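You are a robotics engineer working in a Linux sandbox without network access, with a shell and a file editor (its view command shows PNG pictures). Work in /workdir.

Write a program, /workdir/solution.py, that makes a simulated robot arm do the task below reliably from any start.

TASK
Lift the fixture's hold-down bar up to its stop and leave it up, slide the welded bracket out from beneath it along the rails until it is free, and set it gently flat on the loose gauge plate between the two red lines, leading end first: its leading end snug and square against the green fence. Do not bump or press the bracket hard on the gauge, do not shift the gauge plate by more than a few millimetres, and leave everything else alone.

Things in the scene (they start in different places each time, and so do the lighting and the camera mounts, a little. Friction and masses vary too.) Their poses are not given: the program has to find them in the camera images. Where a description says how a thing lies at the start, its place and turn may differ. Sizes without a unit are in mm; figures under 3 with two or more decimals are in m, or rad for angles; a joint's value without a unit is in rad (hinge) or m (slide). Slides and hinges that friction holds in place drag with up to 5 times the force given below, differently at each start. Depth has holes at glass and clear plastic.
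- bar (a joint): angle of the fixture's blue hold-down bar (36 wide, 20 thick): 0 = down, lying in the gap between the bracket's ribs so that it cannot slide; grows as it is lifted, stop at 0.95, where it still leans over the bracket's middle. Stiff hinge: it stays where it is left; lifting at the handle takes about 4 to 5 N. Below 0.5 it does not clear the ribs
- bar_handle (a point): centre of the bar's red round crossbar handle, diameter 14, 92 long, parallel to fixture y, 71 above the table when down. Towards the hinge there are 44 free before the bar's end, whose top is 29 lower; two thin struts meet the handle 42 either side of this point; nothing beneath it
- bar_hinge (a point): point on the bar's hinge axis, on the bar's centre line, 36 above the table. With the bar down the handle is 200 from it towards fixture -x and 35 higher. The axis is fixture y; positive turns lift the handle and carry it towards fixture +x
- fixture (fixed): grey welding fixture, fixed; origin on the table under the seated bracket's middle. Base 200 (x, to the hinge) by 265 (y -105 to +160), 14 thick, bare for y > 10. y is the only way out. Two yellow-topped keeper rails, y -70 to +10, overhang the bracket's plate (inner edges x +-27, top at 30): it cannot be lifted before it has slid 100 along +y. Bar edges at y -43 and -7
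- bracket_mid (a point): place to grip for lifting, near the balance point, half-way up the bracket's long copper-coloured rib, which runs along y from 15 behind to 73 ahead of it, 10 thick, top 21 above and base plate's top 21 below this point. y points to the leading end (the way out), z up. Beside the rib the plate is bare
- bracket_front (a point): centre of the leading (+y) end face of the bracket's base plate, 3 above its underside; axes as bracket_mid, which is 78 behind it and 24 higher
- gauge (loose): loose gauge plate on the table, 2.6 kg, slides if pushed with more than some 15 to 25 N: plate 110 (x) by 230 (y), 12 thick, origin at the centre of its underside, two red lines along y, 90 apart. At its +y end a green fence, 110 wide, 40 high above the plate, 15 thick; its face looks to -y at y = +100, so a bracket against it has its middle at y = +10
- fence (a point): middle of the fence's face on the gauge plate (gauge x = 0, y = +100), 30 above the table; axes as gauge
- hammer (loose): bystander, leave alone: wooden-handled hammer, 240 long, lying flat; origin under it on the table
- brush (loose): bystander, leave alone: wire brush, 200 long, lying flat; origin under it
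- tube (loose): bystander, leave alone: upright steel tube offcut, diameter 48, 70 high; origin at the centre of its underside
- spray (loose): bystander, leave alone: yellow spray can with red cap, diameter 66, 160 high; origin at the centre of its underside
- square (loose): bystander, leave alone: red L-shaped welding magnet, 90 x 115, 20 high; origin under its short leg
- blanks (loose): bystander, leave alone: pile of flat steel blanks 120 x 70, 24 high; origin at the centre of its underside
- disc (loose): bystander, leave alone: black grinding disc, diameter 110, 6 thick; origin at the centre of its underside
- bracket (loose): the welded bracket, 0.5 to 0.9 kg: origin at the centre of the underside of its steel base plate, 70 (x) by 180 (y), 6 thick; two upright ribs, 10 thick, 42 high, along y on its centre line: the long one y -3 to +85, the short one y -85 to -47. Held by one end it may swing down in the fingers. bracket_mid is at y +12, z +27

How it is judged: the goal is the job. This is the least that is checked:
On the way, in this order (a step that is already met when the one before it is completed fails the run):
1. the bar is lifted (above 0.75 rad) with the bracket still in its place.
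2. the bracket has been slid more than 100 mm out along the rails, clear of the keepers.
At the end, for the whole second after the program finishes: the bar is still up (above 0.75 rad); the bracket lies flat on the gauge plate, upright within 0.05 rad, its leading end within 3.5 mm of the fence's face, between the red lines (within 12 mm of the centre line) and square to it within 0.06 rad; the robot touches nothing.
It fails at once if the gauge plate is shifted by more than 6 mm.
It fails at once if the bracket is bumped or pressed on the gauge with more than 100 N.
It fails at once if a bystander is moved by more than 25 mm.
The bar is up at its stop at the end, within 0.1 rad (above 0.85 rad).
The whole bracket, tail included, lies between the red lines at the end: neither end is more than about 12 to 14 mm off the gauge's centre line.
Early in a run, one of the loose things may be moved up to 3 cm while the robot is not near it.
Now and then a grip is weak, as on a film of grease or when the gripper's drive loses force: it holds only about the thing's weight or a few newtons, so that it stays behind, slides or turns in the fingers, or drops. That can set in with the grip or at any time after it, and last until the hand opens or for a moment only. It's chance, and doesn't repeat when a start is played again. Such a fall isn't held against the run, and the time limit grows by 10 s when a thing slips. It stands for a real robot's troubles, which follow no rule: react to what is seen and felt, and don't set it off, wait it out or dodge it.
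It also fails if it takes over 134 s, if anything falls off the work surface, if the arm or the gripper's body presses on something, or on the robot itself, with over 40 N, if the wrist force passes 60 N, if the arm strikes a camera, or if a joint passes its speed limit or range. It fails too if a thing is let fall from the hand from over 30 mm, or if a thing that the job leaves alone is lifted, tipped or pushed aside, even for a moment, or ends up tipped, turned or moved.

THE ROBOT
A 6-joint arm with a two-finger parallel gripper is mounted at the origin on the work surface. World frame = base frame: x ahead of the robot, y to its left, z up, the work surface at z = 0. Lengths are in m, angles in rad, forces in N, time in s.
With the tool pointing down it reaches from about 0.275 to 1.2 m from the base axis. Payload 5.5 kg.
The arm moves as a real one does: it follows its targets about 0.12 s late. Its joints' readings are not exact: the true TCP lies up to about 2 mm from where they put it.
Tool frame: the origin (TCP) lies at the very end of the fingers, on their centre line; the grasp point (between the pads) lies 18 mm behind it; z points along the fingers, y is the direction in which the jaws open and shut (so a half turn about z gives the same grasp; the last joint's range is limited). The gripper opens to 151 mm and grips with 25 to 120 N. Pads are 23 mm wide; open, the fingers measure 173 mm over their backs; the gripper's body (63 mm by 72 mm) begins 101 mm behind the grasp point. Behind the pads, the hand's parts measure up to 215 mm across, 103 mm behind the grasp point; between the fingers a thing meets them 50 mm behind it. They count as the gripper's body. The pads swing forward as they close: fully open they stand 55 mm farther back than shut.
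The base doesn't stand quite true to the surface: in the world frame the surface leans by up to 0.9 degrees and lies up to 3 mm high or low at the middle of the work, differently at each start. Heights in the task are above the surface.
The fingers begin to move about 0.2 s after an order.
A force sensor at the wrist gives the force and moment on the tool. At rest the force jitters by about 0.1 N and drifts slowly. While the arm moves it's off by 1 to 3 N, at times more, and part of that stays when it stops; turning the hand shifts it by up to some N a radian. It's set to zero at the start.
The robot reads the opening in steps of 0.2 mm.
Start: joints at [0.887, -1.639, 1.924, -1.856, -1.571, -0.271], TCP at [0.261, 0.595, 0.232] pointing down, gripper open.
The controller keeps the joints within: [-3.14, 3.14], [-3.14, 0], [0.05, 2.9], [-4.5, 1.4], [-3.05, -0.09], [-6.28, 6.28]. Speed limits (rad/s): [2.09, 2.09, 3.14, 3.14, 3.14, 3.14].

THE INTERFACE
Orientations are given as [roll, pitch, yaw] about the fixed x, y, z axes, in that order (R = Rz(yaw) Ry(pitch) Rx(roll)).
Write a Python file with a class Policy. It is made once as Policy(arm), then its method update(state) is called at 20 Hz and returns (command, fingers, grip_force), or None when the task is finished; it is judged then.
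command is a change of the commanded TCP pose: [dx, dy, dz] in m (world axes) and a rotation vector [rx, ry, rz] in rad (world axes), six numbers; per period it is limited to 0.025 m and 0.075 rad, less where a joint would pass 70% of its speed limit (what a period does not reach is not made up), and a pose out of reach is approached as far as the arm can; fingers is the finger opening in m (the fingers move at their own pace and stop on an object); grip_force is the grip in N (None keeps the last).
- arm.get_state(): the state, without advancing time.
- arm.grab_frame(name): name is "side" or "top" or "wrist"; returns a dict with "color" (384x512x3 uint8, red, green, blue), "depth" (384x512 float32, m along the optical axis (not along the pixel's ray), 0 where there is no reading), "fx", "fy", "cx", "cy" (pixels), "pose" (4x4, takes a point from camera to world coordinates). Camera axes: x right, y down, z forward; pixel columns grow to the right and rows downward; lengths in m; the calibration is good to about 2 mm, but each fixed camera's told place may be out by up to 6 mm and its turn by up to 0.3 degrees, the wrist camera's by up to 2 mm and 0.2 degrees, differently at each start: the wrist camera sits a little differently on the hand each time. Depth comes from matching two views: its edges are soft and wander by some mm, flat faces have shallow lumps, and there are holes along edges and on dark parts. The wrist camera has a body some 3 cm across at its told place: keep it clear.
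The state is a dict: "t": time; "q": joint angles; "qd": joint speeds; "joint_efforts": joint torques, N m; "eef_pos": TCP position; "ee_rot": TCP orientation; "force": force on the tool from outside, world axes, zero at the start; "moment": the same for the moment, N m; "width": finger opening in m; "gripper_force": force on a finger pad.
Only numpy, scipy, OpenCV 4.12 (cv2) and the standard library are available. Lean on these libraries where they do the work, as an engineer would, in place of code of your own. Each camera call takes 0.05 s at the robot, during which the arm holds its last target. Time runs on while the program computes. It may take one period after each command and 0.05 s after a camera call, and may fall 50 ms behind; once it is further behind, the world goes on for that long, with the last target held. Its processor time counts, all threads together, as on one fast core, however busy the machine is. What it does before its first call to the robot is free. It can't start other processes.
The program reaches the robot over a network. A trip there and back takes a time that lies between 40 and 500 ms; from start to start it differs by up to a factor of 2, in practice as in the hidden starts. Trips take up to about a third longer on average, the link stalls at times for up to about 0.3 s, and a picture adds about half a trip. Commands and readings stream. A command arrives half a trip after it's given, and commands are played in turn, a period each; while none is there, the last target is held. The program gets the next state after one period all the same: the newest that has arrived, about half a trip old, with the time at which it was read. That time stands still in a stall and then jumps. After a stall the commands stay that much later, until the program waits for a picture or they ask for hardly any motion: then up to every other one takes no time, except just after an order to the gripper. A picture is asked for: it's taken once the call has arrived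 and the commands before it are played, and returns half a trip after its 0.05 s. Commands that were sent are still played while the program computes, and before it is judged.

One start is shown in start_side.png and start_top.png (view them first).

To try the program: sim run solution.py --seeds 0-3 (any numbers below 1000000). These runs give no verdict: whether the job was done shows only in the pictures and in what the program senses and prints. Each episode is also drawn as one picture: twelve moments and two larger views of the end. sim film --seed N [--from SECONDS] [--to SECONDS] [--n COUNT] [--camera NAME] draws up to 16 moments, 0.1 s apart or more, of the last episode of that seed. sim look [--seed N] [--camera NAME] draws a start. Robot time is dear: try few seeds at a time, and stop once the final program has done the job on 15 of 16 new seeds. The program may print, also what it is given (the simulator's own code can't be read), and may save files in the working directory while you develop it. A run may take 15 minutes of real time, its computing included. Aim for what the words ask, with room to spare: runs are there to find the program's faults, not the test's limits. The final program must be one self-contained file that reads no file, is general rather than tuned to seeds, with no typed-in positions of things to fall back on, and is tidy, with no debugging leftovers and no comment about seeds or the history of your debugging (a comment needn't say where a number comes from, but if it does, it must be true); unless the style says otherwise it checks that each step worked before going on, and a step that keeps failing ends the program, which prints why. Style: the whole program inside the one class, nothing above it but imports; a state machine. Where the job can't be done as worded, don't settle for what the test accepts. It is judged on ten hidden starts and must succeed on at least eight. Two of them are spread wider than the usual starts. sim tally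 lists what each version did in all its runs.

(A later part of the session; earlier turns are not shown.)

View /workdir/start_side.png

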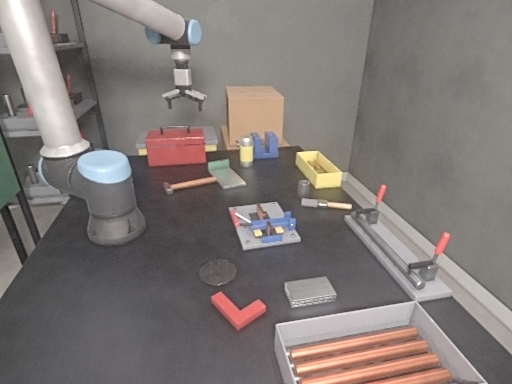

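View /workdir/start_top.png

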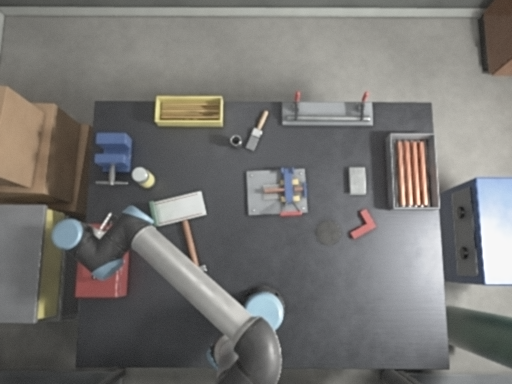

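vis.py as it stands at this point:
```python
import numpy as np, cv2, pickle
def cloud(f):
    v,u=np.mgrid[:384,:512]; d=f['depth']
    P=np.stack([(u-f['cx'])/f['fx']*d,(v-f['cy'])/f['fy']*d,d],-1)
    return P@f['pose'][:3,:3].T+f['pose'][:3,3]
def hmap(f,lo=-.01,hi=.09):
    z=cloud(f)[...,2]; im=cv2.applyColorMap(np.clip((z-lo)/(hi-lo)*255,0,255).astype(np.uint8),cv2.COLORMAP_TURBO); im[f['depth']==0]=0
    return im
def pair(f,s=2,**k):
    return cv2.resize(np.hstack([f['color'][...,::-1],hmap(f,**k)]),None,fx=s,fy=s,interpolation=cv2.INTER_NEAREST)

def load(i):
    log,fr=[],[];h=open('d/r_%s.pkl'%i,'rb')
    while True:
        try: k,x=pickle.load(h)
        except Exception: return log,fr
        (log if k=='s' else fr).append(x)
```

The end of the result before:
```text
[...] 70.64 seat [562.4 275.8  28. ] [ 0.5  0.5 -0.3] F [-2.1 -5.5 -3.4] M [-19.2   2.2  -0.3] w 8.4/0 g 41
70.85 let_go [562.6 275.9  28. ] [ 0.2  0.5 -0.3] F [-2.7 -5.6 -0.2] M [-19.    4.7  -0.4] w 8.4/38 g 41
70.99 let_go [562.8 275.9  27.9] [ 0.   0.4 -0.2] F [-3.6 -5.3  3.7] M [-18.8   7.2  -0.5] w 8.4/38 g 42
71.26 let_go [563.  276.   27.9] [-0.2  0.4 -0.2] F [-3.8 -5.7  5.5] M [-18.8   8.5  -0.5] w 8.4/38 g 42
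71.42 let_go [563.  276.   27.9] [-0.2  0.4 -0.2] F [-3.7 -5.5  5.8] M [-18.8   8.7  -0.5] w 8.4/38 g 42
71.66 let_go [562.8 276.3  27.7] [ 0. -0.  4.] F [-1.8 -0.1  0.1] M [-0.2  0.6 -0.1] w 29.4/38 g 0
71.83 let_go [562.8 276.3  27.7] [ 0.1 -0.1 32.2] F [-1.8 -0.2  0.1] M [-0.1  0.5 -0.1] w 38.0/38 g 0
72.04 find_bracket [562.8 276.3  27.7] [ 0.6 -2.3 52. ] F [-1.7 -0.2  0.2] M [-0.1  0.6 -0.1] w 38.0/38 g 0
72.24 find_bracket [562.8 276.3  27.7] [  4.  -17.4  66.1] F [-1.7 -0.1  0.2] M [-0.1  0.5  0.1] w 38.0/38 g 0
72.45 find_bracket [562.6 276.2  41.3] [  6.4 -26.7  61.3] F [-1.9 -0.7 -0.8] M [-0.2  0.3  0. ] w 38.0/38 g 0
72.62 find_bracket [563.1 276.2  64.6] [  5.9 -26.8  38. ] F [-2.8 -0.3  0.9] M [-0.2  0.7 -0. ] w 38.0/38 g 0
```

View /workdir/pics/film_11_0.png

```bash
cd /workdir; python3 -c "
from vis import *
log,fr=load('178053')
print([(f['phase'],round(f['t'],1)) for f in fr])
cv2.imwrite('m.png',np.vstack([np.hstack([pair(fr[k]['f'],.9,hi=.2 if k==5 else .09) for k in r]) for r in ((2,3),(5,6),(8,9))]))
"
```

View /workdir/m.png

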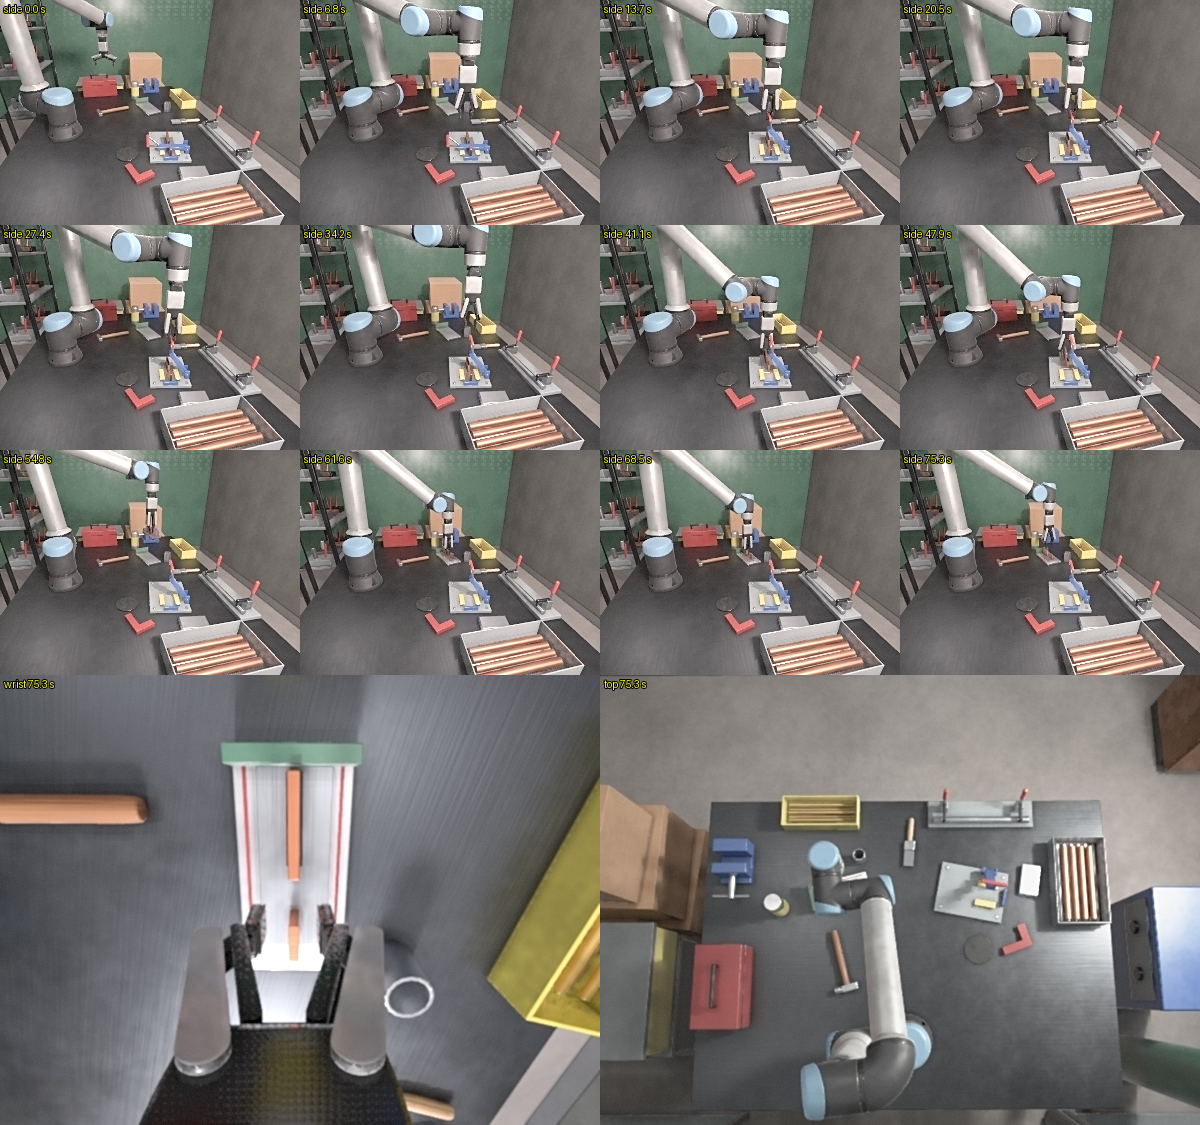

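```text
[('survey', 0.6), ('find_fixture', 6.0), ('check_bar', 33.0), ('find_bracket', 36.1), ('find_bracket', 44.4), ('pick', 45.4), ('carry', 50.2), ('align', 55.5), ('align', 61.6), ('find_bracket', 73.6)]
```

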